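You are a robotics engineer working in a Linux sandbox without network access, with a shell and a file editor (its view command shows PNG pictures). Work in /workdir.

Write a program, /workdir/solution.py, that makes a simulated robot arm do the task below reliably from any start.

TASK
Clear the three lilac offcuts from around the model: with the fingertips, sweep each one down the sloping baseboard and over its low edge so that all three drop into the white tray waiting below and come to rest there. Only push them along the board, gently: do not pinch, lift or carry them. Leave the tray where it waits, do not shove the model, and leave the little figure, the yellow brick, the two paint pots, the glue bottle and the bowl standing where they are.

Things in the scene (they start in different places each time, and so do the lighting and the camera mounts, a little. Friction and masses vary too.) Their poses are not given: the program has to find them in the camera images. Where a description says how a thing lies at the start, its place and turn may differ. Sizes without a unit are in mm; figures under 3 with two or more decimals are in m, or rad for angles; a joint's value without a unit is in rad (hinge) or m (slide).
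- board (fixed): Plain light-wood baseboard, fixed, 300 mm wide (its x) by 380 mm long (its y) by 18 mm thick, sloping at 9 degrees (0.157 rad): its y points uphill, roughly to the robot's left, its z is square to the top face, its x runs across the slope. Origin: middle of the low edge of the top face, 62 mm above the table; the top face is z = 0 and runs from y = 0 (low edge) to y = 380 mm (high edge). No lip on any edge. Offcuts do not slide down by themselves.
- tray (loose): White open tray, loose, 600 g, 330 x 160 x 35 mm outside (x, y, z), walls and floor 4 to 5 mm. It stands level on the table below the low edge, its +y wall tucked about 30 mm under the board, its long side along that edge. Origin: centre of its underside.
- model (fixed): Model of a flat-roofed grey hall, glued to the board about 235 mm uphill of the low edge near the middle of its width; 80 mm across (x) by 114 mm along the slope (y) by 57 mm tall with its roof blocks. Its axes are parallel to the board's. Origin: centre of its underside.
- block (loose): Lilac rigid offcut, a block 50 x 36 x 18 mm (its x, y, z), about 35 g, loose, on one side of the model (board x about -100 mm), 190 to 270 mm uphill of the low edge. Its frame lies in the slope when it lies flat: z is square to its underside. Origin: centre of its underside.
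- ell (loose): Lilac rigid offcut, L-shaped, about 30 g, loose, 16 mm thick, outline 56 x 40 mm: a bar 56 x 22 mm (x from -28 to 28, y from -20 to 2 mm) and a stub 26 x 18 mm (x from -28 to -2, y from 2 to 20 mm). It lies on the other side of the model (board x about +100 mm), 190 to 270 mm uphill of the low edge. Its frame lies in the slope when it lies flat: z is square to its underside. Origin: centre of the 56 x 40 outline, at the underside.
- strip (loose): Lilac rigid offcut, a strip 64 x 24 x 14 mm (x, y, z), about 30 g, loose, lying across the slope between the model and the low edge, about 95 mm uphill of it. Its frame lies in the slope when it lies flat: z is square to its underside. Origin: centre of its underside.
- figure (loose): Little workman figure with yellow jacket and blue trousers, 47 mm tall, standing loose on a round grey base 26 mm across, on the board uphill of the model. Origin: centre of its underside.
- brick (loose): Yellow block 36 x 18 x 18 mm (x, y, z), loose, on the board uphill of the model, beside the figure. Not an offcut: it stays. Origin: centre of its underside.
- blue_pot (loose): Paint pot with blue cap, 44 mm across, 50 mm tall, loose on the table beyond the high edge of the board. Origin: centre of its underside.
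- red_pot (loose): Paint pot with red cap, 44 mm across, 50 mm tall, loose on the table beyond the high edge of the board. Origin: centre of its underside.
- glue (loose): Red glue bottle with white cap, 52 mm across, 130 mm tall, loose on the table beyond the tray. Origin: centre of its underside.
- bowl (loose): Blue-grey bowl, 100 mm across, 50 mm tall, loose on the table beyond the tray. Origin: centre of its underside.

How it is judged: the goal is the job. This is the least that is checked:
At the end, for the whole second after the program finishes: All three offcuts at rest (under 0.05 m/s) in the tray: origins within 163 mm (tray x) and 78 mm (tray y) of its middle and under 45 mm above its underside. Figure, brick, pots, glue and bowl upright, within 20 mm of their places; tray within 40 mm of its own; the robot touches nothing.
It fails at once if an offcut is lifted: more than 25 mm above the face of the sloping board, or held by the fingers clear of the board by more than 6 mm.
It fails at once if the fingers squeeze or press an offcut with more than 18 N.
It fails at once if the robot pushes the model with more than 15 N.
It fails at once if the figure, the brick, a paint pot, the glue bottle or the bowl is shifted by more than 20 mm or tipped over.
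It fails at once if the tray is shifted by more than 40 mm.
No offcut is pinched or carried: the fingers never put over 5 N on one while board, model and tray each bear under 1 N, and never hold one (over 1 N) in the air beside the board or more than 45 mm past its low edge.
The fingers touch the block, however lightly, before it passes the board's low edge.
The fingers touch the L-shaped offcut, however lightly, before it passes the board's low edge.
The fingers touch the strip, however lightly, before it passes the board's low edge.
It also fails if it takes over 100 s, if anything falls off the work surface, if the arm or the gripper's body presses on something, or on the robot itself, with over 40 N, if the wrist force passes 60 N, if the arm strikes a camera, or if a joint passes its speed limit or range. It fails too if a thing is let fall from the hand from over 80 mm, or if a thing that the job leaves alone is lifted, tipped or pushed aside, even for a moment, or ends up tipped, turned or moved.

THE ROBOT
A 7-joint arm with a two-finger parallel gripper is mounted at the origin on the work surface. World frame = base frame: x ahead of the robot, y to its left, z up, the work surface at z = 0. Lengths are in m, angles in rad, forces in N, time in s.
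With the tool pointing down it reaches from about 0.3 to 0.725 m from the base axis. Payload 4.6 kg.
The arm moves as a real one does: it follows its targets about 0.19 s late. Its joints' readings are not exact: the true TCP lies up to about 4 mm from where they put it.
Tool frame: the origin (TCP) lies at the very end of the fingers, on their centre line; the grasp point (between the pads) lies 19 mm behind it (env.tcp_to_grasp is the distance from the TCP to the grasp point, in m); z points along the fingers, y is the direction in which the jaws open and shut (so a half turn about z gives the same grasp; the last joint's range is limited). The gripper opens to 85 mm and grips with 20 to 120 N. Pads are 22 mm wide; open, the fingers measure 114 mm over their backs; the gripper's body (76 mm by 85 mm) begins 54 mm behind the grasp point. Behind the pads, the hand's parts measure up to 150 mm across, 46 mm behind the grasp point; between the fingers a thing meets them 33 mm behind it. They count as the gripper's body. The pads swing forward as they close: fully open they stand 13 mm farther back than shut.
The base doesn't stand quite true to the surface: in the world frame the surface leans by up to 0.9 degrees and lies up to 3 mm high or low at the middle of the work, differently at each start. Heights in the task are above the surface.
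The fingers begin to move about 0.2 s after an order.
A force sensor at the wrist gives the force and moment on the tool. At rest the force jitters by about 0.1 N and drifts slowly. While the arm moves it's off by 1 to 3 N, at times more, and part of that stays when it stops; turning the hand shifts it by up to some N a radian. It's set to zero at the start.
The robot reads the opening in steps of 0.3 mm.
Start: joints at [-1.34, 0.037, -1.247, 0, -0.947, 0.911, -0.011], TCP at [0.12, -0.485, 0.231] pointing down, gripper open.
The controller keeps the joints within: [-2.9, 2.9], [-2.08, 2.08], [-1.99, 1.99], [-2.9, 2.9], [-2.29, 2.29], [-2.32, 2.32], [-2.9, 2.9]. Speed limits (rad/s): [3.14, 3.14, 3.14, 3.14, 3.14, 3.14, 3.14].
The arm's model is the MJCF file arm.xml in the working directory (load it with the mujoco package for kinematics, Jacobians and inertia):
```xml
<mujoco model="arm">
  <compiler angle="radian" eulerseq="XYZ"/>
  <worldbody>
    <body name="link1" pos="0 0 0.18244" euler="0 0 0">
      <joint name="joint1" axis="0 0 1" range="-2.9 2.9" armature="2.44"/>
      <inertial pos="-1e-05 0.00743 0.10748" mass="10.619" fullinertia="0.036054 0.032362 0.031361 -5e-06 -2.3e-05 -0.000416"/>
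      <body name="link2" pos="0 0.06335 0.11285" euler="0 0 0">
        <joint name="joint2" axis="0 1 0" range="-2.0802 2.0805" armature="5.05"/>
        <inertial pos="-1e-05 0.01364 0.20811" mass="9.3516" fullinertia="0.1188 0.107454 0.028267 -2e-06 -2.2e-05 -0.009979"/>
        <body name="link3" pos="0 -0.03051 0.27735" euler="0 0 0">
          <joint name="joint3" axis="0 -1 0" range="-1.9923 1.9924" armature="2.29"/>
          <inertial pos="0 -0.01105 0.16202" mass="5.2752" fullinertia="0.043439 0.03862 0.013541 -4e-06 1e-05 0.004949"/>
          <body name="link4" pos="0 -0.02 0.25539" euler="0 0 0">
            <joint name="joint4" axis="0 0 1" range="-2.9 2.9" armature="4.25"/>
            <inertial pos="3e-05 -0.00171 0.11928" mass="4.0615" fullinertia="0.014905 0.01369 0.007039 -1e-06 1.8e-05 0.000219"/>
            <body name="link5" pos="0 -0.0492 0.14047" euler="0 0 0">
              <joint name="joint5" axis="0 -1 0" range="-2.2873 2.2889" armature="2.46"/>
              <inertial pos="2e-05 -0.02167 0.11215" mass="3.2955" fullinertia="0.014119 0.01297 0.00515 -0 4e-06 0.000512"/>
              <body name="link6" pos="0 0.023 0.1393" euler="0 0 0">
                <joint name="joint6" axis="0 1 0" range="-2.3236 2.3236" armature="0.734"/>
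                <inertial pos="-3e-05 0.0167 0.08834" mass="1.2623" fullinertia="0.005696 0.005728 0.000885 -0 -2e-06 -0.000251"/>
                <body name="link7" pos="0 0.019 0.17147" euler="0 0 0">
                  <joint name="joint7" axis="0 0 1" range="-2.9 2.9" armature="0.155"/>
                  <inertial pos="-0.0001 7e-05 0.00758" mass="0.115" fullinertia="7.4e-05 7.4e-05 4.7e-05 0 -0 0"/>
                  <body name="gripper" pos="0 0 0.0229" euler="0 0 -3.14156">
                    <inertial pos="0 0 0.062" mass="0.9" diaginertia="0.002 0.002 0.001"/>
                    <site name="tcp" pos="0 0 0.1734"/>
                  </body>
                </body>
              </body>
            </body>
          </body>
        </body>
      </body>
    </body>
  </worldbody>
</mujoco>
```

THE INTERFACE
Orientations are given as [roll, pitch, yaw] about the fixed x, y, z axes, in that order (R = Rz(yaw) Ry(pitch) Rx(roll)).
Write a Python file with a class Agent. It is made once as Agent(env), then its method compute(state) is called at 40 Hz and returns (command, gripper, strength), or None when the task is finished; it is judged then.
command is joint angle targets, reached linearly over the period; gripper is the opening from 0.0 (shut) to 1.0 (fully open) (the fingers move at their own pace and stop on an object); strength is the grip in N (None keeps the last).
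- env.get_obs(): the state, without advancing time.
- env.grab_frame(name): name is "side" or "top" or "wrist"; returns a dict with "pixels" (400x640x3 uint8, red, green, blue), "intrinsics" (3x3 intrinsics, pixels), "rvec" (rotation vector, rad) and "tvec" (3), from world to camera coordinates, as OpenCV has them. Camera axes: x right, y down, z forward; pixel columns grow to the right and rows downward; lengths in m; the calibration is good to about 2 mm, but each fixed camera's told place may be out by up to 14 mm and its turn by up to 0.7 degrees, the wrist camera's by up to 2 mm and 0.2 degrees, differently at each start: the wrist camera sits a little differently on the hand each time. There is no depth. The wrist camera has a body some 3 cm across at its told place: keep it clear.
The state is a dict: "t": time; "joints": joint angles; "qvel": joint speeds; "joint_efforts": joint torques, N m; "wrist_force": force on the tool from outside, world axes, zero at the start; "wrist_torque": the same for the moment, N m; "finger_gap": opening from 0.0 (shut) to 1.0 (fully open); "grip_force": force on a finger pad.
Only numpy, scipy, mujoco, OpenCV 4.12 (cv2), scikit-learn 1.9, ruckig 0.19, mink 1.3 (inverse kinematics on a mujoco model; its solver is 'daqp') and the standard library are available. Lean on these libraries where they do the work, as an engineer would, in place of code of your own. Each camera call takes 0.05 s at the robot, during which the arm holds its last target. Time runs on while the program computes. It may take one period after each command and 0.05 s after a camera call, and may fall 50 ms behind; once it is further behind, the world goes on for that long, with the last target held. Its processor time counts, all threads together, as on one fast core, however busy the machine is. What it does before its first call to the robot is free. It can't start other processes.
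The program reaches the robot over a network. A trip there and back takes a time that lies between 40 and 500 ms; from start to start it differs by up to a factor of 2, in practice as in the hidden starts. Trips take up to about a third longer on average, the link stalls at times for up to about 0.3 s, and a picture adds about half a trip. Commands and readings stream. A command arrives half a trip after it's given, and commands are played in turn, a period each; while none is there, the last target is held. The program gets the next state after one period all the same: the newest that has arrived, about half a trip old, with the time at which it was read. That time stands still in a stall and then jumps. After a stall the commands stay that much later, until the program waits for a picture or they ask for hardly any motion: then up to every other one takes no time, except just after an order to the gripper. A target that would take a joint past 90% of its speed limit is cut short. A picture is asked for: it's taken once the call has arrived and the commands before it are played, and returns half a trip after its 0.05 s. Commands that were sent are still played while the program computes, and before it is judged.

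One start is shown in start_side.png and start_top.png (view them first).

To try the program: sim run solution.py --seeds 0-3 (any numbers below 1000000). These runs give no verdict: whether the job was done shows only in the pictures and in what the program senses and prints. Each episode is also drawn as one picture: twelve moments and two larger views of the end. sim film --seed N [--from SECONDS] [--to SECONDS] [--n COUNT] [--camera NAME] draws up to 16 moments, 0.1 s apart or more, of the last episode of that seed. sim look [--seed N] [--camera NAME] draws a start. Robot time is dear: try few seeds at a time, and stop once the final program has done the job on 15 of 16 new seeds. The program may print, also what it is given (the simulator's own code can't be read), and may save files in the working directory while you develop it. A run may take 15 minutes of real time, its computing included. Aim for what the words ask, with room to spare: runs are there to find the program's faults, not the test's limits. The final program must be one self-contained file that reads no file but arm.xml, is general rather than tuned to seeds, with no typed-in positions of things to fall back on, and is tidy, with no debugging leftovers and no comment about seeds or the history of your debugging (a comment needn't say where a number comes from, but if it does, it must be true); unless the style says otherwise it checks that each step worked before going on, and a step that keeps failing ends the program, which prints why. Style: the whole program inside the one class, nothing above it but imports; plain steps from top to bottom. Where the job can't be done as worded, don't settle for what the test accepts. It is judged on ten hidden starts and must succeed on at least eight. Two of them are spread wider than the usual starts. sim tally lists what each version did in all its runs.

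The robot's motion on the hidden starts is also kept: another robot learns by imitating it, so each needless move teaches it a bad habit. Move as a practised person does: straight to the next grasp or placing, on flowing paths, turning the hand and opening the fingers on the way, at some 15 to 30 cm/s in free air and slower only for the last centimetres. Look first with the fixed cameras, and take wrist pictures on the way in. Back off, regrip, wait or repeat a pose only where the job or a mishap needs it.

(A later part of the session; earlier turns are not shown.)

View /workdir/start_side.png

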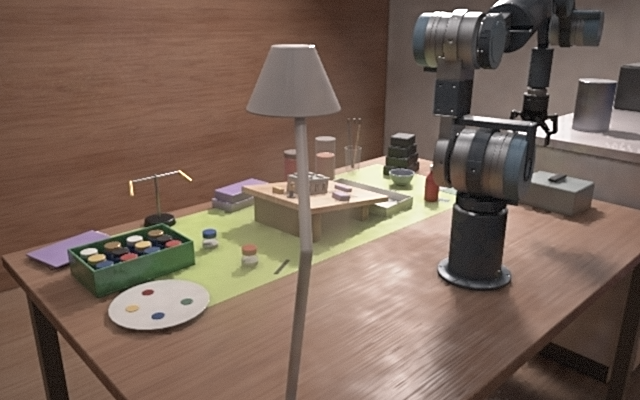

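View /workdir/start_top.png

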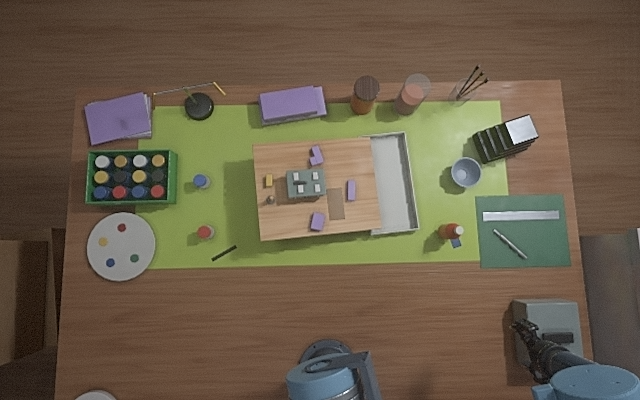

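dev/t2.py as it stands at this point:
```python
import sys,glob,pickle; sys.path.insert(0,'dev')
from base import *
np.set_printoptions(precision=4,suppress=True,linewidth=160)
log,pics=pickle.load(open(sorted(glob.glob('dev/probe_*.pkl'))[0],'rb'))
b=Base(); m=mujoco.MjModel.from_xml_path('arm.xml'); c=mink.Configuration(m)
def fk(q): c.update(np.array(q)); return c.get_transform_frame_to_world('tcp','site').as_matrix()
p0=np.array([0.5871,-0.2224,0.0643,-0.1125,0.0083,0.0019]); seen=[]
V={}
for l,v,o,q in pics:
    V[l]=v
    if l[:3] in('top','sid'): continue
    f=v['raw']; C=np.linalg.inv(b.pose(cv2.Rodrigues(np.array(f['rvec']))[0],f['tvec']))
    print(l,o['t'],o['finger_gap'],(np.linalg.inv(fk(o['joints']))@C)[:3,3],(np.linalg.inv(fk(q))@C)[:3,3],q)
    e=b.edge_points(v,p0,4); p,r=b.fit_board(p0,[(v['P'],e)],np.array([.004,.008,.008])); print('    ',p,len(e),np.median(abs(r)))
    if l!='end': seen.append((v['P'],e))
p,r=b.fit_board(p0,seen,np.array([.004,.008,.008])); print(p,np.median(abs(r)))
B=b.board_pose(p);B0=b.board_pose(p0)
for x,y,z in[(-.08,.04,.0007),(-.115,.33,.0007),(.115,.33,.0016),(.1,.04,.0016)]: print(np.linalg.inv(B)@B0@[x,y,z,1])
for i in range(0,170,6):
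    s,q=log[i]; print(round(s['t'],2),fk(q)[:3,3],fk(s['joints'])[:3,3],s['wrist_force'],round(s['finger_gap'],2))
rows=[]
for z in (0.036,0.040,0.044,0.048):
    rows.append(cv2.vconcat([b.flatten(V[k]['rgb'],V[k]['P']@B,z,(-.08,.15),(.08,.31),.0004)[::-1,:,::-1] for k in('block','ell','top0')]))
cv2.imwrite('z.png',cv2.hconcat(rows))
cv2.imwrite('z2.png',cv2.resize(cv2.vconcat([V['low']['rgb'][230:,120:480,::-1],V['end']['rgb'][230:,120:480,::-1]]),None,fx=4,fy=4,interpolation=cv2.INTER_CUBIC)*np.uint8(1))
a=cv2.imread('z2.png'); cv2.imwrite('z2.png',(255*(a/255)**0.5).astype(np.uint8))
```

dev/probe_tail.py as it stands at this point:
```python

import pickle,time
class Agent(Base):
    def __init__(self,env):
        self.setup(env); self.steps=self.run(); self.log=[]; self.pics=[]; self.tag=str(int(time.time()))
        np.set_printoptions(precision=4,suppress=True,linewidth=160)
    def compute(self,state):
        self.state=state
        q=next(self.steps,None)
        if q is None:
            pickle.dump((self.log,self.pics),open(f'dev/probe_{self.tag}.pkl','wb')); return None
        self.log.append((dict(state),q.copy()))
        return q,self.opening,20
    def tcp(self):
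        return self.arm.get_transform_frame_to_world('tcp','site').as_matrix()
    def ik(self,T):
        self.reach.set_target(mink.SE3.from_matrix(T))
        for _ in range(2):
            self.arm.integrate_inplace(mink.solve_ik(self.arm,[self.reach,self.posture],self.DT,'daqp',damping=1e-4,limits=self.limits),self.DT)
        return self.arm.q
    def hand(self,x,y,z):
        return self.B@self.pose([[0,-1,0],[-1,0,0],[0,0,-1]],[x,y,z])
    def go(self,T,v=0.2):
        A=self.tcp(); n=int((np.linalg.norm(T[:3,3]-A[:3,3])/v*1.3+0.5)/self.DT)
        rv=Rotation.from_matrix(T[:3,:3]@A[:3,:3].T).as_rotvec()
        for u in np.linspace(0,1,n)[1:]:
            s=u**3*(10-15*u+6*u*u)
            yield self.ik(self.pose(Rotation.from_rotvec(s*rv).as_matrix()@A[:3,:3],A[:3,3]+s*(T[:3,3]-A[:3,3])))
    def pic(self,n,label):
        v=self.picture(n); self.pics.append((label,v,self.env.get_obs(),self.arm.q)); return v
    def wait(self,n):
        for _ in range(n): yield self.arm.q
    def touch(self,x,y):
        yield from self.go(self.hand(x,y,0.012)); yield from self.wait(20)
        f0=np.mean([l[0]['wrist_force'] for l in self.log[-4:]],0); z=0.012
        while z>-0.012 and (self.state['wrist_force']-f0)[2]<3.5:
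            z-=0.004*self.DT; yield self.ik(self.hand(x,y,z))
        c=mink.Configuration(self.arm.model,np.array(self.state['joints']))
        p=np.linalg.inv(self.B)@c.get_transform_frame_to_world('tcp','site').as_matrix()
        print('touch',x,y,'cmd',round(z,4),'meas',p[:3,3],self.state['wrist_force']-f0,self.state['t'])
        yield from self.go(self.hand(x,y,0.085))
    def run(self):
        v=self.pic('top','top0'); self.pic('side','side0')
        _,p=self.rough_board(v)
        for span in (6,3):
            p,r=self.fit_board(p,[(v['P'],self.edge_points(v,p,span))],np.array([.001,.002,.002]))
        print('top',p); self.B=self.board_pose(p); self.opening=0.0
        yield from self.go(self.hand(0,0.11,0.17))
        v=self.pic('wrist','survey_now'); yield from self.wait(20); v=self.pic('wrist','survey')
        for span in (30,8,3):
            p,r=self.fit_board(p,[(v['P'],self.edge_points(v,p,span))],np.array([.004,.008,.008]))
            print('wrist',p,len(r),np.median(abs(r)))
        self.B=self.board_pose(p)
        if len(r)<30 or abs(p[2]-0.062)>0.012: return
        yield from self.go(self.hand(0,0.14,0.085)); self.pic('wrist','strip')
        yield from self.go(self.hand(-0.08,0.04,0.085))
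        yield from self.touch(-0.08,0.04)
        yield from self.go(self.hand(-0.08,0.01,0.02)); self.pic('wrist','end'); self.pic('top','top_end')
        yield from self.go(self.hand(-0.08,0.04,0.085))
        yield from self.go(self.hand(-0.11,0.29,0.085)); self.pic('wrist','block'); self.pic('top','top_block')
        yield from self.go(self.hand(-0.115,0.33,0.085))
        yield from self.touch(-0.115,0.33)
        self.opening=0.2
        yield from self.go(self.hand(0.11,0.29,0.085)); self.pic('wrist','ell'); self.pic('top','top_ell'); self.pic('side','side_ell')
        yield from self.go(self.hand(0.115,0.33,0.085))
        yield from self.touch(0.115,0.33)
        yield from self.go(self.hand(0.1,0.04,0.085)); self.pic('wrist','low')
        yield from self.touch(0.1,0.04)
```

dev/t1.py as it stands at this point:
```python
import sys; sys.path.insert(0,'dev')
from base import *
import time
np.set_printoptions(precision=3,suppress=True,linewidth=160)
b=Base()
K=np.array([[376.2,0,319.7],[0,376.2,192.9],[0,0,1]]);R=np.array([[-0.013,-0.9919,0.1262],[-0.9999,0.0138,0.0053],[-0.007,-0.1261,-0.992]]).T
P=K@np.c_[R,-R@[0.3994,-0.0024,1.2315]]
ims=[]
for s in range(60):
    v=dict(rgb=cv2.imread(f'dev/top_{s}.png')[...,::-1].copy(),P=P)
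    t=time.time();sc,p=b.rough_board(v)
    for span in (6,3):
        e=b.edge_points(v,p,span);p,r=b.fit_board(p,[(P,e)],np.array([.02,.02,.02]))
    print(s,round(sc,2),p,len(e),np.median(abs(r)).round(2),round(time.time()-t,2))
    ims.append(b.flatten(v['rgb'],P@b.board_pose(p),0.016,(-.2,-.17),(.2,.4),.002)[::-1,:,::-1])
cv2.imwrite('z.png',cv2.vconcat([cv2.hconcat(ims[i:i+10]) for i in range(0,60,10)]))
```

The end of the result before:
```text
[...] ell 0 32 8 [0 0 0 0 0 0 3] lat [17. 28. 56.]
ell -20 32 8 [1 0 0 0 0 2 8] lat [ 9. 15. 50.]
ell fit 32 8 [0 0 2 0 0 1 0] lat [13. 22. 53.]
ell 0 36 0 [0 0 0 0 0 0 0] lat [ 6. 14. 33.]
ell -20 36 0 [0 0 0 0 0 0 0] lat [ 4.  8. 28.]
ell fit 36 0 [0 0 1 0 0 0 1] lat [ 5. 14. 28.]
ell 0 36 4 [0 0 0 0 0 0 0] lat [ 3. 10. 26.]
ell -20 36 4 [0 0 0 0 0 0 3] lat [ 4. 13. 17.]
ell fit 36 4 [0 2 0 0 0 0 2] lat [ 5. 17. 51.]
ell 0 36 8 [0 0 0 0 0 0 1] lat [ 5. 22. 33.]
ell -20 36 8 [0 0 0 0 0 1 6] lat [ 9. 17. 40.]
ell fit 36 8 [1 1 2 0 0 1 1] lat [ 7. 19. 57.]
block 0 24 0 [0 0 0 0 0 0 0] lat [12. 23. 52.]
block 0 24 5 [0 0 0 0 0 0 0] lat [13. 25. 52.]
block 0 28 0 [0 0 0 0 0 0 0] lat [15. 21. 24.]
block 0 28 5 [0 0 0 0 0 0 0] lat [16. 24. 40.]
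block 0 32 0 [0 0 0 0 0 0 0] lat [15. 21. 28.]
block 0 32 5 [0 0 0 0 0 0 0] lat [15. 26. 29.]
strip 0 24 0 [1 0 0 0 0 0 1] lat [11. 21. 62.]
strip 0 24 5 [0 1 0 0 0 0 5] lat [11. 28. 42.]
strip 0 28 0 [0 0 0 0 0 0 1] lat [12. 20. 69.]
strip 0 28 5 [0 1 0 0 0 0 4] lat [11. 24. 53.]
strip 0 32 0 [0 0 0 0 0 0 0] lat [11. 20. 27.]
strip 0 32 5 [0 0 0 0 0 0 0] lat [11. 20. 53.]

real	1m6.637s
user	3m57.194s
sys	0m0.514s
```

```bash
cd /workdir; cat > solution.py <<'E'
import cv2
import mink
import mujoco
import numpy as np
from scipy.ndimage import convolve1d
from scipy.optimize import least_squares
from scipy.spatial.transform import Rotation


class Agent:
    """Sweeps the lilac offcuts down the sloping board into the tray.

    The hand stands square to the board with its fingers parted across the slope, so that the
    two tips push an offcut on either side of its centre while skimming just above the wood.
    The wrist camera rides on the downhill side. Places are in the board's frame, in metres.
    """

    PERIOD = 0.025

    # The scene.
    SLOPE = 0.157
    BOARD_WIDTH, BOARD_LENGTH, BOARD_HEIGHT = 0.300, 0.380, 0.062
    MODEL_HALF = np.array([0.040, 0.057])
    ROOF_HEIGHT = 0.051
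    TRAY_WIDTH, TRAY_HEIGHT = 0.330, 0.035
    OFFCUT_HEIGHT = 0.016
    OFFCUTS = 3

    # The hand.
    HAND_SQUARE = Rotation.from_matrix([[0, -1, 0], [-1, 0, 0], [0, 0, -1]])
    FULL_GAP = 0.085
    PAD_HALF = 0.011
    ROOM_BESIDE = 0.034     # from a pad's face out to the roof, for the finger's linkage
    ROOM_BEHIND = 0.024     # from the hand's centre back to the roof, for the knuckles

    # The stroke.
    WIDEST_GAP = 0.035
    SKIM = 0.006            # height of the TCP over the board while pushing
    RUN_UP = 0.010          # room between pads and offcut as the fingers come down
    HOVER = 0.085           # height of the TCP that clears everything on the board
    DROP_SPREAD = 0.085     # farthest from the tray's middle that an offcut is let drop
    FAST, SLOW, PUSH = 0.27, 0.08, 0.10
    BUMP_FORCE = 10.0
    MAX_MISSES = 3

    def __init__(self, env):
        self.env = env
        model = mujoco.MjModel.from_xml_path("arm.xml")
        self.state = env.get_obs()
        self.arm = mink.Configuration(model, np.array(self.state["joints"]))
        self.tcp_task = mink.FrameTask("tcp", "site", position_cost=1.0, orientation_cost=0.1)
        self.posture_task = mink.PostureTask(model, [0, 0, 4e-3, 0, 4e-3, 0, 0], gain=0.01)
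        self.posture_task.set_target(np.zeros(model.nq))
        self.limits = [
            mink.ConfigurationLimit(model, min_distance_from_limits=0.05),
            mink.VelocityLimit(model, {model.joint(i).name: 2.0 for i in range(model.njnt)}),
        ]
        self.gap = self.FULL_GAP
        self.skim = self.SKIM
        self.board = None       # x, y, z, yaw, lean about x, lean about y, in the world
        self.wrist_edges = []   # board edges seen so far by the wrist camera
        self.model = None       # x, y of the model's centre
        self.tray = None        # x of the tray's middle, y of its far wall
        self.steps = self.job()

    def compute(self, state):
        self.state = state
        try:
            joints = next(self.steps, None)
        except RuntimeError as reason:
            print(f"Stopped: {reason}")
            return None
        return None if joints is None else (joints, self.gap / self.FULL_GAP, 20.0)

    # ---------------------------------------------------------------- the job

    def job(self):
        # Find everything with the top camera.
        view = self.picture("top")
        self.find_board(view)
        self.find_tray(view)
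        self.model = self.find_model(view)
        if self.model is None:
            raise RuntimeError("the model is not to be seen on the board")
        waiting = self.find_offcuts(view)
        if len(waiting) != self.OFFCUTS:
            raise RuntimeError(f"{len(waiting)} offcuts seen on the board, not {self.OFFCUTS}")
        in_tray = self.lilac_in_tray(view)

        # On the way to the lowest offcut, measure the board's pose with the wrist camera.
        view = yield from self.look_from([waiting[0][:, 0].mean(), 0.115, 0.17], self.gap_for(waiting[0]))
        self.measure_board(view, spans=(36, 8, 3))

        misses = 0
        while waiting:
            # Look at the next offcut, and the model beside it, from above the start of its stroke.
            offcut = waiting.pop(0)
            if view is None:
                start = self.plan_stroke(offcut)[0]
                view = yield from self.look_from([*start, self.HOVER], self.gap_for(offcut))
                self.measure_board(view, spans=(6, 3))
                model = self.find_model(view)
                if model is not None and np.linalg.norm(model - self.model) < 0.010:
                    self.model = model
            offcut = self.same_offcut(view, offcut)

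            # Sweep it over the low edge and check that it has arrived in the tray.
            dropped = False
            if offcut is not None:
                yield from self.sweep(offcut)
                view = self.picture("wrist")
                before, in_tray = in_tray, self.lilac_in_tray(view)
                dropped = self.has_dropped(view, before, in_tray)

            # After a miss, look over the whole board for what is left on it.
            if not dropped:
                misses += 1
                if misses > self.MAX_MISSES:
                    raise RuntimeError(f"{misses} strokes failed to bring an offcut into the tray")
                print("No new offcut in the tray: looking over the board again.")
                view = yield from self.look_from([-0.03, 0.17, 0.28], self.gap)
                waiting = self.find_offcuts(view)
                if not waiting:
                    in_tray = self.lilac_in_tray((yield from self.look_from([self.tray[0], 0.02, 0.12], self.gap)))
            view = None

        if in_tray.sum() < 2500:
            raise RuntimeError("the board is clear, but not all offcuts are to be seen in the tray")
        print("The offcuts are in the tray.")

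    def gap_for(self, offcut):
        """The finger gap that sets both tips well apart but still on the offcut."""
        return min(self.WIDEST_GAP, 0.6 * np.ptp(offcut[:, 0]))

    def plan_stroke(self, offcut):
        """Start, bend and end of the TCP's track for an offcut, all clear of the model."""
        gap = self.gap_for(offcut)
        x = offcut[:, 0].mean()
        side = np.sign(x - self.model[0])
        lane = self.MODEL_HALF[0] + gap / 2 + self.ROOM_BESIDE
        below = self.model[1] - self.MODEL_HALF[1] - self.ROOM_BEHIND

        def clear_of_model(x):
            return self.model[0] + side * max(side * (x - self.model[0]), lane)

        def behind_offcut(x):
            ahead = offcut[abs(offcut[:, 0] - x) < gap / 2 + 0.018]
            if not len(ahead):
                raise RuntimeError("no room for the fingers between an offcut and the model")
            return ahead[:, 1].max() + self.PAD_HALF + self.RUN_UP

        y = behind_offcut(x)
        if y - below < self.RUN_UP / 2:
            start = np.array([x, min(y, below)])
        else:
            x = clear_of_model(x)
            start = np.array([x, behind_offcut(x)])

        end = np.array([np.clip(x, self.tray[0] - self.DROP_SPREAD, self.tray[0] + self.DROP_SPREAD), 0.012])
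        bend = (start + end) / 2
        if start[1] > below:
            bend = [clear_of_model(np.interp(below, [end[1], start[1]], [end[0], start[0]])), below]
        return start, bend, end

    def sweep(self, offcut):
        """Come down behind the offcut, push it over the low edge and rise clear, in one motion."""
        start, bend, end = self.plan_stroke(offcut)
        gap = self.gap_for(offcut)
        loose = gap + 0.008     # parting the tips at the edge frees a corner caught between them
        done = yield from self.move([
            ([*start, 0.065], gap, self.FAST),
            ([*start, 0.025], gap, self.FAST * 0.7),
            ([*start, self.skim], gap, self.SLOW),
            ([*bend, self.skim], gap, self.PUSH),
            ([*end, self.skim], gap, self.PUSH),
            ([end[0], -0.008, self.skim], loose, self.PUSH),
            ([end[0], 0.0, 0.075], loose, self.FAST * 0.7),
        ], guarded=True)
        if not done:
            print("The fingers met something firm: rising clear.")
            self.skim = min(self.skim + 0.002, 0.010)
            x, y = self.hand_pose()[:2]
            yield from self.move([([x, y, self.HOVER], self.gap, self.FAST * 0.7)])

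    def look_from(self, place, gap):
        yield from self.move([(place, gap, self.FAST)])
        return self.picture("wrist")

    def has_dropped(self, view, before, after):
        """True if the tray shows lilac where it had none, and nothing lingers at the low edge."""
        fresh = after & ~cv2.dilate(before.astype(np.uint8), np.ones((13, 13))).astype(bool)
        lingering = any(offcut[:, 1].mean() < 0.06 for offcut in self.find_offcuts(view))
        return fresh.sum() > 300 and not lingering

    # ---------------------------------------------------------------- motion

    def hand_pose(self):
        """The commanded TCP place, and the hand's turn from square to the board as a rotation vector."""
        tcp = self.arm.get_transform_frame_to_world("tcp", "site").as_matrix()
        tcp = np.linalg.inv(self.board_frame(self.board)) @ tcp
        return np.r_[tcp[:3, 3], (Rotation.from_matrix(tcp[:3, :3]) * self.HAND_SQUARE.inv()).as_rotvec()]

    def move(self, legs, guarded=False):
        """Flow through legs of (place, gap, speed) with rounded corners; False if stopped by a bump."""
        knots = np.array([np.r_[self.hand_pose(), self.gap]] + [np.r_[p, 0, 0, 0, gap] for p, gap, _ in legs])
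        lengths = np.linalg.norm(np.diff(knots[:, :3], axis=0), axis=1)
        times = np.r_[0, np.cumsum(np.maximum(lengths / [speed for *_, speed in legs], self.PERIOD))]
        window = np.hanning(17)
        lead = len(window) // 2 * self.PERIOD
        ticks = np.arange(self.PERIOD - lead, times[-1] + lead, self.PERIOD)
        path = np.column_stack([np.interp(ticks, times, column) for column in knots.T])
        path = convolve1d(path, window / window.sum(), axis=0, mode="nearest")

        board = self.board_frame(self.board)
        free_force = np.array(self.state["wrist_force"])
        for point in path:
            if guarded and np.linalg.norm(self.state["wrist_force"] - free_force) > self.BUMP_FORCE:
                return False
            self.gap = point[6]
            yield self.reach(board @ self.frame(Rotation.from_rotvec(point[3:6]) * self.HAND_SQUARE, point[:3]))
        return True

    def reach(self, target):
        """Joint angles, one period on, for a TCP pose in the world."""
        self.tcp_task.set_target(mink.SE3.from_matrix(target))
        for _ in range(2):
            velocity = mink.solve_ik(self.arm, [self.tcp_task, self.posture_task], self.PERIOD / 2, "daqp",
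                                     damping=1e-4, limits=self.limits)
            self.arm.integrate_inplace(velocity, self.PERIOD / 2)
        if np.linalg.norm(self.tcp_task.compute_error(self.arm)[:3]) > 0.005:
            raise RuntimeError("the path leaves the arm's reach")
        return self.arm.q

    # ---------------------------------------------------------------- geometry

    @staticmethod
    def frame(rotation, origin):
        return np.block([[rotation.as_matrix(), np.reshape(origin, (3, 1))], [0, 0, 0, 1]])

    def board_frame(self, pose, slope=SLOPE):
        lean = Rotation.from_rotvec([pose[4], pose[5], 0])
        return self.frame(lean * Rotation.from_euler("xz", [slope, pose[3]]), pose[:3])

    @staticmethod
    def project(camera, points):
        homogeneous = points @ camera[:, :3].T + camera[:, 3]
        return homogeneous[:, :2] / homogeneous[:, 2:]

    @staticmethod
    def flatten(image, camera, height, low, high, step=0.001):
        """Resample an image on the plane z = height between two corners; columns are x, rows are y."""
        homography = camera @ [[step, 0, low[0]], [0, step, low[1]], [0, 0, height], [0, 0, 1]]
        size = [round((b - a) / step) + 1 for a, b in zip(low, high)]
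        return cv2.warpPerspective(np.float32(image), homography, size,
                                   flags=cv2.INTER_LINEAR | cv2.WARP_INVERSE_MAP)

    # ---------------------------------------------------------------- seeing

    def picture(self, name):
        """A picture, its 3x4 camera matrix, and its log red/green and blue/green tints."""
        shot = self.env.grab_frame(name)
        rotation = Rotation.from_rotvec(np.ravel(shot["rvec"]))
        rgb = np.float32(shot["pixels"])
        red, green, blue = cv2.split(np.log(cv2.GaussianBlur(rgb, (3, 3), 0.6) + 8))
        return {"rgb": rgb, "red": red - green, "blue": blue - green, "light": green,
                "camera": shot["intrinsics"] @ self.frame(rotation, shot["tvec"])[:3]}

    @staticmethod
    def lilac(view):
        return (view["blue"] > 0.08) & (view["red"] > 0.03) & (view["light"] > np.log(45))

    def find_board(self, view):
        """Search the top picture for a bright wooden rectangle of the board's size, then fit its edges."""
        step, low, high, radius = 0.006, (0.10, -0.65), (1.00, 0.65), 45
        wood = ((view["red"] > 0.04) & (view["blue"] < -0.07)) * np.exp(view["light"])
        rise, run = self.BOARD_LENGTH / 2 * np.array([np.sin(self.SLOPE), np.cos(self.SLOPE)])
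        flat = self.flatten(wood, view["camera"], self.BOARD_HEIGHT + rise, low, high, step)
        x, y = np.meshgrid(*[np.arange(-radius, radius + 1) * step] * 2)
        best = -np.inf
        for yaw in np.radians(np.arange(-36, 37, 3)):
            cos, sin = np.cos(yaw), np.sin(yaw)
            beyond = np.maximum(abs(cos * x + sin * y) - self.BOARD_WIDTH / 2, abs(cos * y - sin * x) - run)
            inside, outside = abs(beyond + 0.012) < 0.012, abs(beyond - 0.012) < 0.012
            template = np.float32(inside / inside.sum() - outside / outside.sum())
            _, score, _, corner = cv2.minMaxLoc(cv2.matchTemplate(flat, template, cv2.TM_CCORR))
            if score > best:
                best, centre = score, low + (np.array(corner) + radius) * step
                self.board = np.array([centre[0] + sin * run, centre[1] - cos * run, self.BOARD_HEIGHT, yaw, 0, 0])
        for span in (6, 3):
            matched = self.fit_board([self.board_edges(view, span)], height_doubt=0.015)
        if matched < 80:
            raise RuntimeError("the board is not to be seen in the top picture")

    def measure_board(self, view, spans):
        """Fit the board's pose to its edges in this and the earlier wrist pictures."""
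        for span in spans:
            edges = self.board_edges(view, span)
            matched = self.fit_board(self.wrist_edges + [edges], height_doubt=0.004)
        self.wrist_edges.append(edges)
        if matched < 50 or abs(self.board[2] - self.BOARD_HEIGHT) > 0.015:
            raise RuntimeError("the wrist camera can't make out the board's edges")

    def board_edges(self, view, span):
        """Points on the board's rim, the pixels within span where the wood ends, and the rim's normals there."""
        camera = view["camera"] @ self.board_frame(self.board)
        half, length = self.BOARD_WIDTH / 2, self.BOARD_LENGTH
        corners = np.array([[-half, 0, 0], [half, 0, 0], [half, length, 0], [-half, length, 0]])
        sides = np.repeat(np.roll(corners, -1, axis=0) - corners, 50, axis=0)
        points = np.repeat(corners, 50, axis=0) + np.tile(np.linspace(0.04, 0.96, 50), 4)[:, None] * sides
        pixels = self.project(camera, points)
        along = self.project(camera, points + 1e-3 * sides) - pixels
        outward = np.c_[-along[:, 1], along[:, 0]] / np.linalg.norm(along, axis=1, keepdims=True)

        # Sample across the rim every half pixel and rate how unlike the board's own wood each sample is.
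        shades = np.dstack([view["red"] / 0.05, view["blue"] / 0.10, view["light"] / 0.25])
        wood = np.median(shades[::4, ::4][self.board_pixels(view, camera)[::4, ::4]], axis=0)
        offsets = np.arange(-span - 4, span + 4.1, 0.5)
        samples = np.float32(pixels[:, None] + offsets[:, None] * outward[:, None])
        profiles = cv2.remap(np.dstack([view["rgb"], shades]), samples, None, cv2.INTER_LINEAR,
                             borderMode=cv2.BORDER_REPLICATE)
        unlike = np.minimum(np.linalg.norm(profiles[..., 3:] - wood, axis=2), 3.0)
        rises = convolve1d(unlike, np.r_[np.ones(8), 0, -np.ones(8)] / 8, axis=1)[:, 8:-8]

        found = []
        for k, i in enumerate(rises.argmax(axis=1) + 8):
            rgb = profiles[k, i - 8:i + 9, :3]
            inner, outer = rgb[:4].mean(axis=0), rgb[-4:].mean(axis=0)
            in_picture = np.all((samples[k, i] > 5) & (samples[k, i] < np.subtract(shades.shape[1::-1], 6)))
            on_gripper = outer.max() < 0.3 * inner.max()
            if rises[k, i - 8] > 1.2 and in_picture and not on_gripper:
                share = np.clip((rgb[3:-3] - outer) @ (inner - outer) / np.sum((inner - outer) ** 2), 0, 1)
                offset = offsets[i - 5] - 0.25 + 0.5 * share.sum()
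                found.append(np.r_[points[k], pixels[k] + offset * outward[k], outward[k]])
        return view["camera"], np.reshape(found, (-1, 7))

    def board_pixels(self, view, camera):
        """The wood-coloured pixels where the board is expected."""
        half, length = self.BOARD_WIDTH / 2, self.BOARD_LENGTH
        corners = np.array([[-half, 0, 0], [half, 0, 0], [half, length, 0], [-half, length, 0]])
        mask = np.zeros(view["red"].shape, np.uint8)
        cv2.fillConvexPoly(mask, np.int32(self.project(camera, corners)), 1)
        mask = (mask > 0) & (view["red"] > 0.04) & (view["blue"] < -0.07) & (view["light"] > np.log(50))
        if mask.sum() < 2000:
            raise RuntimeError("no board where it was expected")
        return mask

    def fit_board(self, sightings, height_doubt):
        """Fit the board's pose to sighted edges, near its known height and slope; returns how many agree."""
        def misfit(pose):
            board = self.board_frame(pose)
            across = [np.sum((self.project(camera @ board, edge[:, :3]) - edge[:, 3:5]) * edge[:, 5:], axis=1)
                      for camera, edge in sightings]
            return np.concatenate(across + [[(pose[2] - self.BOARD_HEIGHT) / height_doubt], pose[4:] / 0.008])

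        self.board = least_squares(misfit, self.board, loss="soft_l1", f_scale=1.0, x_scale=0.01).x
        fit = least_squares(misfit, self.board, loss="cauchy", f_scale=1.0, x_scale=0.01)
        self.board = fit.x
        return np.sum(abs(fit.fun[:-3]) < 1.5)

    def find_tray(self, view):
        """Measure the colourless patch below the low edge, at the height of the tray's rim."""
        low, high = (-0.25, -0.20), (0.25, -0.02)
        white = (abs(view["red"]) < 0.08) & (abs(view["blue"]) < 0.22)
        flat = self.flatten(white, view["camera"] @ self.board_frame(self.board, slope=0),
                            self.TRAY_HEIGHT - self.BOARD_HEIGHT, low, high)
        patch = max(self.patches(flat, low), key=len, default=np.zeros((1, 2)))
        left, right = np.percentile(patch[:, 0], [2, 98])
        if abs(right - left - self.TRAY_WIDTH) > 0.05:
            raise RuntimeError("the tray is not to be seen below the board")
        self.tray = np.array([(left + right) / 2, np.percentile(patch[:, 1], 1)])

    def find_model(self, view):
        """The centre of the model's grey-green roof, or None if too little of it shows."""
        low, high, border = (-0.12, 0.10), (0.12, 0.37), 5
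        roof = (view["red"] < -0.02) & (view["blue"] > -0.14) & (view["light"] > np.log(45))
        flat = self.flatten(roof, view["camera"] @ self.board_frame(self.board), self.ROOF_HEIGHT, low, high)
        half = np.round(self.MODEL_HALF * 1000).astype(int)
        template = np.pad(np.ones(2 * half[::-1] + 1, np.float32), border, constant_values=-1)
        _, score, _, corner = cv2.minMaxLoc(cv2.matchTemplate(flat, template, cv2.TM_CCORR))
        return low + (corner + half + border) * 0.001 if score > 0.4 * 4 * half.prod() else None

    def find_offcuts(self, view):
        """Each offcut on the board as the x, y points that it covers, lowest first."""
        low, high = (-self.BOARD_WIDTH / 2, 0.0), (self.BOARD_WIDTH / 2, self.BOARD_LENGTH)
        flat = self.flatten(self.lilac(view), view["camera"] @ self.board_frame(self.board),
                            self.OFFCUT_HEIGHT / 2, low, high)
        return sorted(self.patches(flat, low), key=lambda offcut: offcut[:, 1].mean())

    def same_offcut(self, view, offcut):
        """The offcut as this view shows it, or None if it isn't there."""
        for seen in self.find_offcuts(view):
            if np.linalg.norm(seen.mean(axis=0) - offcut.mean(axis=0)) < 0.025:
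                return seen
        return None

    def lilac_in_tray(self, view):
        """A millimetre map of the lilac on the open part of the tray's floor."""
        low = (self.tray[0] - self.TRAY_WIDTH / 2, self.tray[1])
        high = (self.tray[0] + self.TRAY_WIDTH / 2, 0.0)
        return self.flatten(self.lilac(view), view["camera"] @ self.board_frame(self.board, slope=0),
                            self.OFFCUT_HEIGHT - self.BOARD_HEIGHT, low, high) > 0.5

    @staticmethod
    def patches(flat, low):
        """The x, y points of each sizeable patch in a millimetre map whose first corner is low."""
        mask = cv2.morphologyEx(np.uint8(flat > 0.5), cv2.MORPH_CLOSE, np.ones((3, 3)))
        mask = cv2.morphologyEx(mask, cv2.MORPH_OPEN, np.ones((5, 5)))
        count, labels, stats, _ = cv2.connectedComponentsWithStats(mask)
        return [low + np.argwhere(labels == i)[:, ::-1] * 0.001
                for i in range(1, count) if stats[i, cv2.CC_STAT_AREA] > 600]
E
cat > dev/t4.py <<'E'
import sys,glob,pickle,time; sys.path.insert(0,'.')
from solution import *
np.set_printoptions(precision=3,suppress=True,linewidth=220)
log,pics=pickle.load(open(sorted(glob.glob('dev/probe_*.pkl'))[0],'rb'))
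RAW={l:v['raw'] for l,v,*_ in pics}
class Env:
    def get_obs(s): return log[0][0]
    def grab_frame(s,n): return s.f
e=Env()
def pic(a,f): e.f=f; return a.picture('')
a=Agent(e); v=pic(a,RAW['top0']); a.find_board(v); a.find_tray(v); print(a.board,a.tray,a.find_model(v),[(o.mean(0),len(o)) for o in a.find_offcuts(v)])
for l,sp in(('survey_now',(36,8,3)),('block',(6,3)),('ell',(6,3))):
    t=time.time(); v=pic(a,RAW[l]); a.measure_board(v,sp); print(l,a.board*1000,len(a.wrist_edges[-1][1]),a.find_model(v),[(o.mean(0),len(o)) for o in a.find_offcuts(v)],time.time()-t)
def dry(a,offs):
    Q=[];E=[]
    def run(g):
        for q in g: Q.append(q); E.append(a.tcp_task.compute_error(a.arm))
    run(a.move([([offs[0][:,0].mean(),.115,.17],.035,a.FAST)]))
    for i,o in enumerate(offs):
        if i: run(a.move([([*a.plan_stroke(o)[0],a.HOVER],.035,a.FAST)]))
        run(a.sweep(o))
    Q=np.array(Q);E=np.array(E)
    return f'T {len(Q)/40:.1f} v {abs(np.diff(Q,axis=0)).max()*40:.2f} a {abs(np.diff(Q,2,axis=0)).max()*1600:.1f} err {np.linalg.norm(E[:,:3],axis=1).max()*1e3:.1f}mm {np.degrees(np.linalg.norm(E[:,3:],axis=1).max()):.1f}deg q3,5 {Q[:,[2,4]].max(0)} {Q[:,[2,4]].min(0)}'
for s in range(60):
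    a=Agent(e); v=pic(a,dict(RAW['top0'],pixels=cv2.imread(f'dev/top_{s}.png')[...,::-1].copy()))
    try:
        a.find_board(v); a.find_tray(v); a.model=a.find_model(v); offs=a.find_offcuts(v); b=a.board.copy(); a.board[2]=.062
        print(s,b[:4],a.tray,a.model,[len(o) for o in offs],np.array([a.plan_stroke(o)[0][0]-o[:,0].mean() for o in offs]),dry(a,offs))
    except RuntimeError as x: print(s,a.board,x)
E
python dev/t4.py
```

```text
[ 0.593 -0.22   0.063 -0.129  0.004  0.001] [ 0.001 -0.126] [0.006 0.231] [(array([0.008, 0.093]), 1578), (array([0.094, 0.196]), 1929), (array([-0.097,  0.233]), 1909)]
survey_now [ 586.909 -221.788   63.55  -114.495    3.897    1.742] 126 None [(array([0.007, 0.094]), 1688), (array([0.095, 0.199]), 2284), (array([-0.1  ,  0.237]), 2444)] 0.2806241512298584
block [ 586.801 -221.645   62.536 -115.796   13.734   -1.395] 56 [0.008 0.23 ] [(array([-0.096,  0.234]), 2036)] 0.11441755294799805
ell [ 586.715 -221.635   62.536 -115.583   12.124   -3.45 ] 62 [0.007 0.23 ] [(array([0.091, 0.196]), 1956), (array([-0.095,  0.234]), 1850)] 0.11464428901672363
0 [ 0.592 -0.22   0.064 -0.129] [ 0.001 -0.126] [0.007 0.231] [1568, 1903, 1901] [0.    0.004 0.   ] T 16.4 v 0.96 a 5.4 err 0.0mm 0.0deg q3,5 [-0.559 -0.447] [-1.492 -0.982]
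1 [ 0.598 -0.019  0.04   0.188] [ 0.004 -0.132] [-0.004  0.238] [1312, 1601, 1579] [0. 0. 0.] T 16.9 v 0.89 a 4.8 err 0.0mm 0.0deg q3,5 [-0.637 -0.502] [-1.578 -1.056]
2 [ 0.566 -0.146  0.034 -0.12 ] [-0.005 -0.13 ] [-0.002  0.237] [1617, 1840, 1796] [0. 0. 0.] T 17.1 v 0.71 a 3.6 err 0.0mm 0.0deg q3,5 [-0.691 -0.543] [-1.603 -1.021]
3 [ 0.606 -0.167  0.046  0.03 ] [ 0.007 -0.133] [-0.004  0.237] [1479, 1749, 1757] [0. 0. 0.] T 17.8 v 0.70 a 3.9 err 0.0mm 0.0deg q3,5 [-0.554 -0.425] [-1.546 -0.998]
4 [ 0.537 -0.149  0.033 -0.121] [ 0.013 -0.13 ] [-0.004  0.238] [1511, 1739, 1852] [0. 0. 0.] T 17.9 v 0.88 a 4.9 err 0.0mm 0.0deg q3,5 [-0.625 -0.49 ] [-1.588 -1.024]
5 [ 0.613 -0.118  0.049 -0.03 ] [-0.012 -0.125] [-0.002  0.24 ] [1480, 1870, 1799] [0. 0. 0.] T 17.0 v 0.81 a 4.4 err 0.0mm 0.0deg q3,5 [-0.53  -0.465] [-1.531 -1.014]
6 [ 0.572 -0.106  0.055 -0.022] [ 0.005 -0.133] [-0.011  0.24 ] [1454, 1659, 1711] [0. 0. 0.] T 16.3 v 0.78 a 4.2 err 0.0mm 0.0deg q3,5 [-0.791 -0.563] [-1.666 -1.036]
7 [ 0.571 -0.1    0.055 -0.09 ] [ 0.007 -0.131] [-0.005  0.235] [1539, 1859, 1821] [ 0.     0.    -0.001] T 17.1 v 0.73 a 4.0 err 0.0mm 0.0deg q3,5 [-0.718 -0.544] [-1.615 -1.054]
8 [ 0.578 -0.08   0.054  0.096] [-0.01  -0.127] [-0.007  0.23 ] [1498, 1766, 1755] [0. 0. 0.] T 16.7 v 0.73 a 3.9 err 0.0mm 0.0deg q3,5 [-0.794 -0.579] [-1.677 -1.066]
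9 [ 0.591 -0.13   0.037  0.138] [-0.012 -0.129] [-0.009  0.239] [1533, 1849, 1858] [0. 0. 0.] T 17.6 v 0.67 a 3.6 err 0.0mm 0.0deg q3,5 [-0.758 -0.508] [-1.63  -1.019]
10 [ 0.57  -0.206  0.034 -0.114] [-0.002 -0.125] [0.001 0.238] [1465, 1634, 1710] [0. 0. 0.] T 17.2 v 0.74 a 4.0 err 0.0mm 0.0deg q3,5 [-0.774 -0.517] [-1.63  -0.999]
11 [ 0.523 -0.242  0.034 -0.117] [ 0.01  -0.129] [0.002 0.233] [1463, 1716, 1705] [0. 0. 0.] T 16.3 v 0.85 a 4.6 err 0.0mm 0.0deg q3,5 [-0.797 -0.556] [-1.688 -1.001]
12 [ 0.439  0.003  0.052 -0.078] [ 0.009 -0.125] [-0.007  0.231] [1636, 1939, 1886] [0. 0. 0.] T 18.1 v 0.85 a 4.7 err 0.0mm 0.0deg q3,5 [-1.062 -0.67 ] [-1.942 -1.187]
13 [ 0.611 -0.13   0.044 -0.037] [ 0.01  -0.125] [-0.01   0.236] [1380, 1678, 1738] [0. 0. 0.] T 17.0 v 0.91 a 5.1 err 0.0mm 0.0deg q3,5 [-0.54  -0.434] [-1.511 -1.01 ]
14 [ 0.615 -0.227  0.052  0.124] [-0.001 -0.129] [0.003 0.238] [1617, 1839, 1980] [0. 0. 0.] T 17.3 v 0.83 a 4.4 err 0.0mm 0.0deg q3,5 [-0.431 -0.38 ] [-1.605 -0.981]
15 [ 0.553 -0.201  0.041 -0.132] [ 0.    -0.123] [-0.001  0.241] [1388, 1482, 1648] [0. 0. 0.] T 16.9 v 0.81 a 4.4 err 0.0mm 0.0deg q3,5 [-0.684 -0.511] [-1.583 -0.995]
16 [ 0.569 -0.158  0.042 -0.001] [-0.01  -0.127] [-0.006  0.238] [1491, 1716, 1704] [0. 0. 0.] T 16.2 v 0.76 a 4.1 err 0.0mm 0.0deg q3,5 [-0.774 -0.539] [-1.622 -1.028]
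17 [ 0.566 -0.248  0.056 -0.034] [ 0.006 -0.132] [-0.01  0.24] [1495, 1779, 1841] [0. 0. 0.] T 16.9 v 1.01 a 5.6 err 0.0mm 0.0deg q3,5 [-0.615 -0.481] [-1.635 -0.98 ]
18 [ 0.544 -0.086  0.04  -0.129] [-0.    -0.133] [0.007 0.24 ] [1488, 1896, 1776] [0.    0.007 0.   ] T 17.4 v 0.73 a 3.5 err 0.0mm 0.0deg q3,5 [-0.754 -0.554] [-1.706 -1.046]
19 [ 0.557 -0.097  0.041 -0.114] [-0.004 -0.125] [-0.003  0.236] [1490, 1800, 1680] [0. 0. 0.] T 16.6 v 0.72 a 3.3 err 0.0mm 0.0deg q3,5 [-0.784 -0.568] [-1.664 -1.038]
20 [ 0.549 -0.231  0.034  0.035] [ 0.007 -0.131] [-0.005  0.229] [1642, 1968, 1895] [0. 0. 0.] T 16.4 v 0.72 a 3.7 err 0.0mm 0.0deg q3,5 [-0.711 -0.502] [-1.672 -0.993]
21 [ 0.565 -0.073  0.058 -0.088] [ 0.01  -0.126] [0.01  0.231] [1414, 1684, 1713] [0.    0.    0.001] T 16.9 v 0.92 a 5.1 err 0.0mm 0.0deg q3,5 [-0.671 -0.501] [-1.62  -1.062]
22 [ 0.581 -0.1    0.07   0.083] [-0.011 -0.13 ] [-0.001  0.234] [1588, 1841, 1780] [0. 0. 0.] T 16.4 v 0.74 a 4.0 err 0.0mm 0.0deg q3,5 [-0.816 -0.544] [-1.638 -1.039]
23 [ 0.503 -0.015  0.038 -0.115] [ 0.008 -0.128] [-0.011  0.233] [1485, 1751, 1695] [0. 0. 0.] T 17.4 v 0.76 a 3.6 err 0.0mm 0.0deg q3,5 [-0.846 -0.592] [-1.794 -1.09 ]
24 [ 0.569 -0.227  0.049  0.004] [ 0.005 -0.126] [0.008 0.232] [1450, 1760, 1814] [0. 0. 0.] T 16.5 v 0.66 a 3.3 err 0.0mm 0.0deg q3,5 [-0.633 -0.469] [-1.64  -0.999]
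25 [ 0.587 -0.246  0.035  0.013] [-0.008 -0.134] [-0.004  0.239] [1433, 1741, 1574] [0. 0. 0.] T 16.6 v 1.03 a 5.7 err 0.0mm 0.0deg q3,5 [-0.582 -0.468] [-1.605 -0.98 ]
26 [ 0.629 -0.29   0.031  0.074] [ 0.001 -0.132] [0.009 0.235] [1479, 1719, 1881] [0.    0.    0.003] T 17.5 v 1.10 a 8.5 err 0.4mm 0.9deg q3,5 [ 0.009 -0.005] [-1.513 -0.958]
27 [ 0.587 -0.051  0.041 -0.05 ] [-0.004 -0.125] [0.006 0.239] [1481, 1878, 1846] [0. 0. 0.] T 17.5 v 1.10 a 6.1 err 0.0mm 0.0deg q3,5 [-0.505 -0.43 ] [-1.582 -1.048]
28 [ 0.474 -0.113  0.045 -0.132] [ 0.001 -0.123] [0.006 0.228] [1600, 1759, 1862] [0.    0.003 0.   ] T 16.7 v 0.82 a 3.4 err 0.0mm 0.0deg q3,5 [-1.089 -0.683] [-1.886 -1.109]
29 [ 0.534 -0.242  0.065 -0.027] [-0.01  -0.133] [0.009 0.24 ] [1611, 1816, 1823] [0. 0. 0.] T 16.5 v 0.83 a 4.5 err 0.0mm 0.0deg q3,5 [-0.842 -0.573] [-1.71  -0.992]
30 [ 0.597 -0.021  0.058  0.084] [-0.002 -0.128] [0.008 0.235] [1397, 1727, 1638] [0.    0.004 0.   ] T 17.6 v 0.72 a 4.0 err 0.0mm 0.0deg q3,5 [-0.594 -0.496] [-1.566 -1.068]
31 [ 0.599 -0.116  0.03  -0.001] [ 0.013 -0.133] [0.002 0.232] [1535, 1795, 1805] [0. 0. 0.] T 17.0 v 0.94 a 5.3 err 0.0mm 0.0deg q3,5 [-0.508 -0.424] [-1.497 -1.015]
32 [ 0.526 -0.068  0.067 -0.001] [ 0.007 -0.127] [0.001 0.237] [1527, 1815, 1784] [0. 0. 0.] T 17.2 v 0.77 a 4.2 err 0.0mm 0.0deg q3,5 [-0.884 -0.578] [-1.75  -1.074]
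33 [ 0.581 -0.026  0.071 -0.071] [-0.006 -0.132] [-0.01   0.234] [1503, 1842, 1852] [ 0.    -0.001  0.   ] T 16.4 v 1.02 a 5.7 err 0.0mm 0.0deg q3,5 [-0.646 -0.483] [-1.619 -1.056]
34 [ 0.565 -0.156  0.031  0.055] [ 0.001 -0.124] [0.006 0.231] [1394, 1639, 1595] [0.    0.    0.002] T 16.1 v 0.66 a 3.4 err 0.0mm 0.0deg q3,5 [-0.797 -0.53 ] [-1.645 -1.028]
35 [ 0.613 -0.15   0.069  0.185] [ 0.008 -0.125] [0.008 0.235] [1498, 1748, 1635] [0. 0. 0.] T 16.8 v 1.12 a 6.8 err 0.0mm 0.0deg q3,5 [-0.472 -0.419] [-1.617 -1.007]
36 [ 0.541 -0.204  0.047 -0.02 ] [-0.005 -0.134] [0.002 0.239] [1539, 1782, 1757] [0. 0. 0.] T 16.8 v 0.67 a 3.5 err 0.0mm 0.0deg q3,5 [-0.848 -0.545] [-1.697 -1.004]
37 [ 0.619 -0.119  0.058  0.106] [-0.007 -0.133] [-0.006  0.232] [1466, 1843, 1771] [0. 0. 0.] T 17.2 v 0.96 a 5.3 err 0.0mm 0.0deg q3,5 [-0.598 -0.463] [-1.549 -1.015]
38 [ 0.624 -0.296  0.047  0.053] [-0.001 -0.13 ] [0.006 0.238] [1463, 1739, 1864] [0. 0. 0.] T 16.8 v 1.14 a 9.5 err 0.5mm 1.0deg q3,5 [ 0.009 -0.005] [-1.476 -0.961]
39 [ 0.592 -0.16   0.032 -0.024] [ 0.011 -0.127] [-0.006  0.232] [1712, 1923, 1892] [0. 0. 0.] T 17.4 v 0.90 a 5.0 err 0.0mm 0.0deg q3,5 [-0.619 -0.474] [-1.569 -1.005]
40 [ 0.494 -0.123  0.047 -0.103] [ 0.003 -0.126] [0.001 0.23 ] [1379, 1689, 1704] [0. 0. 0.] T 16.9 v 0.77 a 3.2 err 0.0mm 0.0deg q3,5 [-0.992 -0.66 ] [-1.791 -1.069]
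41 [ 0.555 -0.035  0.066  0.134] [-0.002 -0.128] [-0.004  0.236] [1058, 1695, 1686] [0. 0. 0.] T 16.9 v 0.72 a 3.9 err 0.0mm 0.0deg q3,5 [-0.867 -0.577] [-1.674 -1.07 ]
42 [ 0.588 -0.066  0.054  0.065] [-0.008 -0.131] [0.002 0.239] [1359, 1606, 1752] [0. 0. 0.] T 16.4 v 0.84 a 4.6 err 0.0mm 0.0deg q3,5 [-0.714 -0.521] [-1.606 -1.04 ]
43 [ 0.618 -0.089  0.071  0.118] [ 0.001 -0.13 ] [-0.006  0.233] [1454, 1764, 1682] [0. 0. 0.] T 17.9 v 0.93 a 5.1 err 0.0mm 0.0deg q3,5 [-0.594 -0.463] [-1.552 -1.023]
44 [ 0.597 -0.114  0.046  0.206] [ 0.004 -0.127] [0.008 0.239] [1513, 1846, 1773] [0.    0.005 0.   ] T 17.8 v 0.95 a 5.2 err 0.0mm 0.0deg q3,5 [-0.654 -0.498] [-1.643 -1.038]
45 [ 0.623 -0.184  0.065  0.125] [-0.001 -0.128] [0.004 0.237] [1526, 1730, 1748] [0.    0.003 0.   ] T 17.1 v 1.14 a 6.9 err 0.0mm 0.0deg q3,5 [-0.413 -0.389] [-1.536 -0.992]
46 [ 0.635 -0.1    0.048  0.079] [ 0.001 -0.126] [0.004 0.231] [1413, 1642, 1723] [0. 0. 0.] T 17.2 v 0.89 a 5.0 err 0.0mm 0.0deg q3,5 [-0.517 -0.406] [-1.498 -1.02 ]
47 [ 0.538 -0.012  0.064 -0.069] [ 0.001 -0.133] [-0.001  0.238] [1471, 1721, 1732] [0. 0. 0.] T 17.2 v 0.74 a 3.7 err 0.0mm 0.0deg q3,5 [-0.825 -0.576] [-1.741 -1.088]
48 [ 0.532 -0.043  0.06   0.063] [ 0.007 -0.134] [-0.002  0.234] [1547, 1860, 1810] [0. 0. 0.] T 17.6 v 0.71 a 3.8 err 0.0mm 0.0deg q3,5 [-0.943 -0.602] [-1.739 -1.094]
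49 [ 0.569 -0.16   0.052  0.083] [-0.001 -0.132] [-0.003  0.235] [1485, 1770, 1779] [0. 0. 0.] T 16.6 v 0.68 a 3.5 err 0.0mm 0.0deg q3,5 [-0.802 -0.527] [-1.693 -1.021]
50 [ 0.533 -0.016  0.072  0.184] [-0.002 -0.131] [-0.004  0.232] [1481, 1759, 1714] [0. 0. 0.] T 17.4 v 0.67 a 3.4 err 0.0mm 0.0deg q3,5 [-0.978 -0.641] [-1.772 -1.113]
51 [ 0.513 -0.067  0.041 -0.078] [-0.002 -0.128] [-0.008  0.236] [1577, 1892, 1845] [0. 0. 0.] T 17.0 v 0.81 a 4.4 err 0.0mm 0.0deg q3,5 [-0.906 -0.588] [-1.787 -1.1  ]
52 [ 0.559 -0.136  0.043 -0.121] [-0.004 -0.127] [-0.01   0.233] [1537, 1787, 1810] [0. 0. 0.] T 17.2 v 0.88 a 4.8 err 0.0mm 0.0deg q3,5 [-0.688 -0.513] [-1.626 -1.02 ]
53 [ 0.529 -0.014  0.059  0.195] [ 0.012 -0.126] [0.    0.236] [1571, 1886, 1887] [0. 0. 0.] T 17.0 v 0.68 a 3.6 err 0.0mm 0.0deg q3,5 [-1.008 -0.629] [-1.778 -1.098]
54 [ 0.605 -0.234  0.044  0.061] [ 0.011 -0.125] [-0.008  0.232] [1405, 1622, 1613] [0. 0. 0.] T 17.7 v 1.18 a 7.8 err 0.0mm 0.0deg q3,5 [-0.354 -0.36 ] [-1.557 -0.984]
55 [ 0.547 -0.095  0.033 -0.071] [-0.009 -0.129] [-0.01   0.233] [1558, 1815, 1883] [0. 0. 0.] T 17.1 v 0.82 a 4.4 err 0.0mm 0.0deg q3,5 [-0.83  -0.559] [-1.707 -1.061]
56 [ 0.566 -0.071  0.039  0.128] [ 0.003 -0.132] [0.006 0.231] [1488, 1734, 1788] [0.    0.    0.001] T 16.9 v 0.67 a 3.6 err 0.0mm 0.0deg q3,5 [-0.891 -0.556] [-1.69 -1.06]
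57 [ 0.541 -0.239  0.053 -0.018] [-0.002 -0.131] [0.007 0.24 ] [1703, 1889, 2048] [0.    0.    0.001] T 16.7 v 0.68 a 3.5 err 0.0mm 0.0deg q3,5 [-0.751 -0.515] [-1.678 -0.994]
58 [ 0.591 -0.222  0.048 -0.084] [ 0.002 -0.127] [0.008 0.236] [1327, 1655, 1412] [0. 0. 0.] T 16.8 v 1.02 a 5.8 err 0.0mm 0.0deg q3,5 [-0.478 -0.417] [-1.468 -0.989]
59 [ 0.544 -0.029  0.066 -0.034] [-0.008 -0.125] [-0.009  0.233] [1471, 1735, 1741] [0. 0. 0.] T 16.2 v 0.72 a 3.4 err 0.0mm 0.0deg q3,5 [-0.822 -0.584] [-1.719 -1.078]
```

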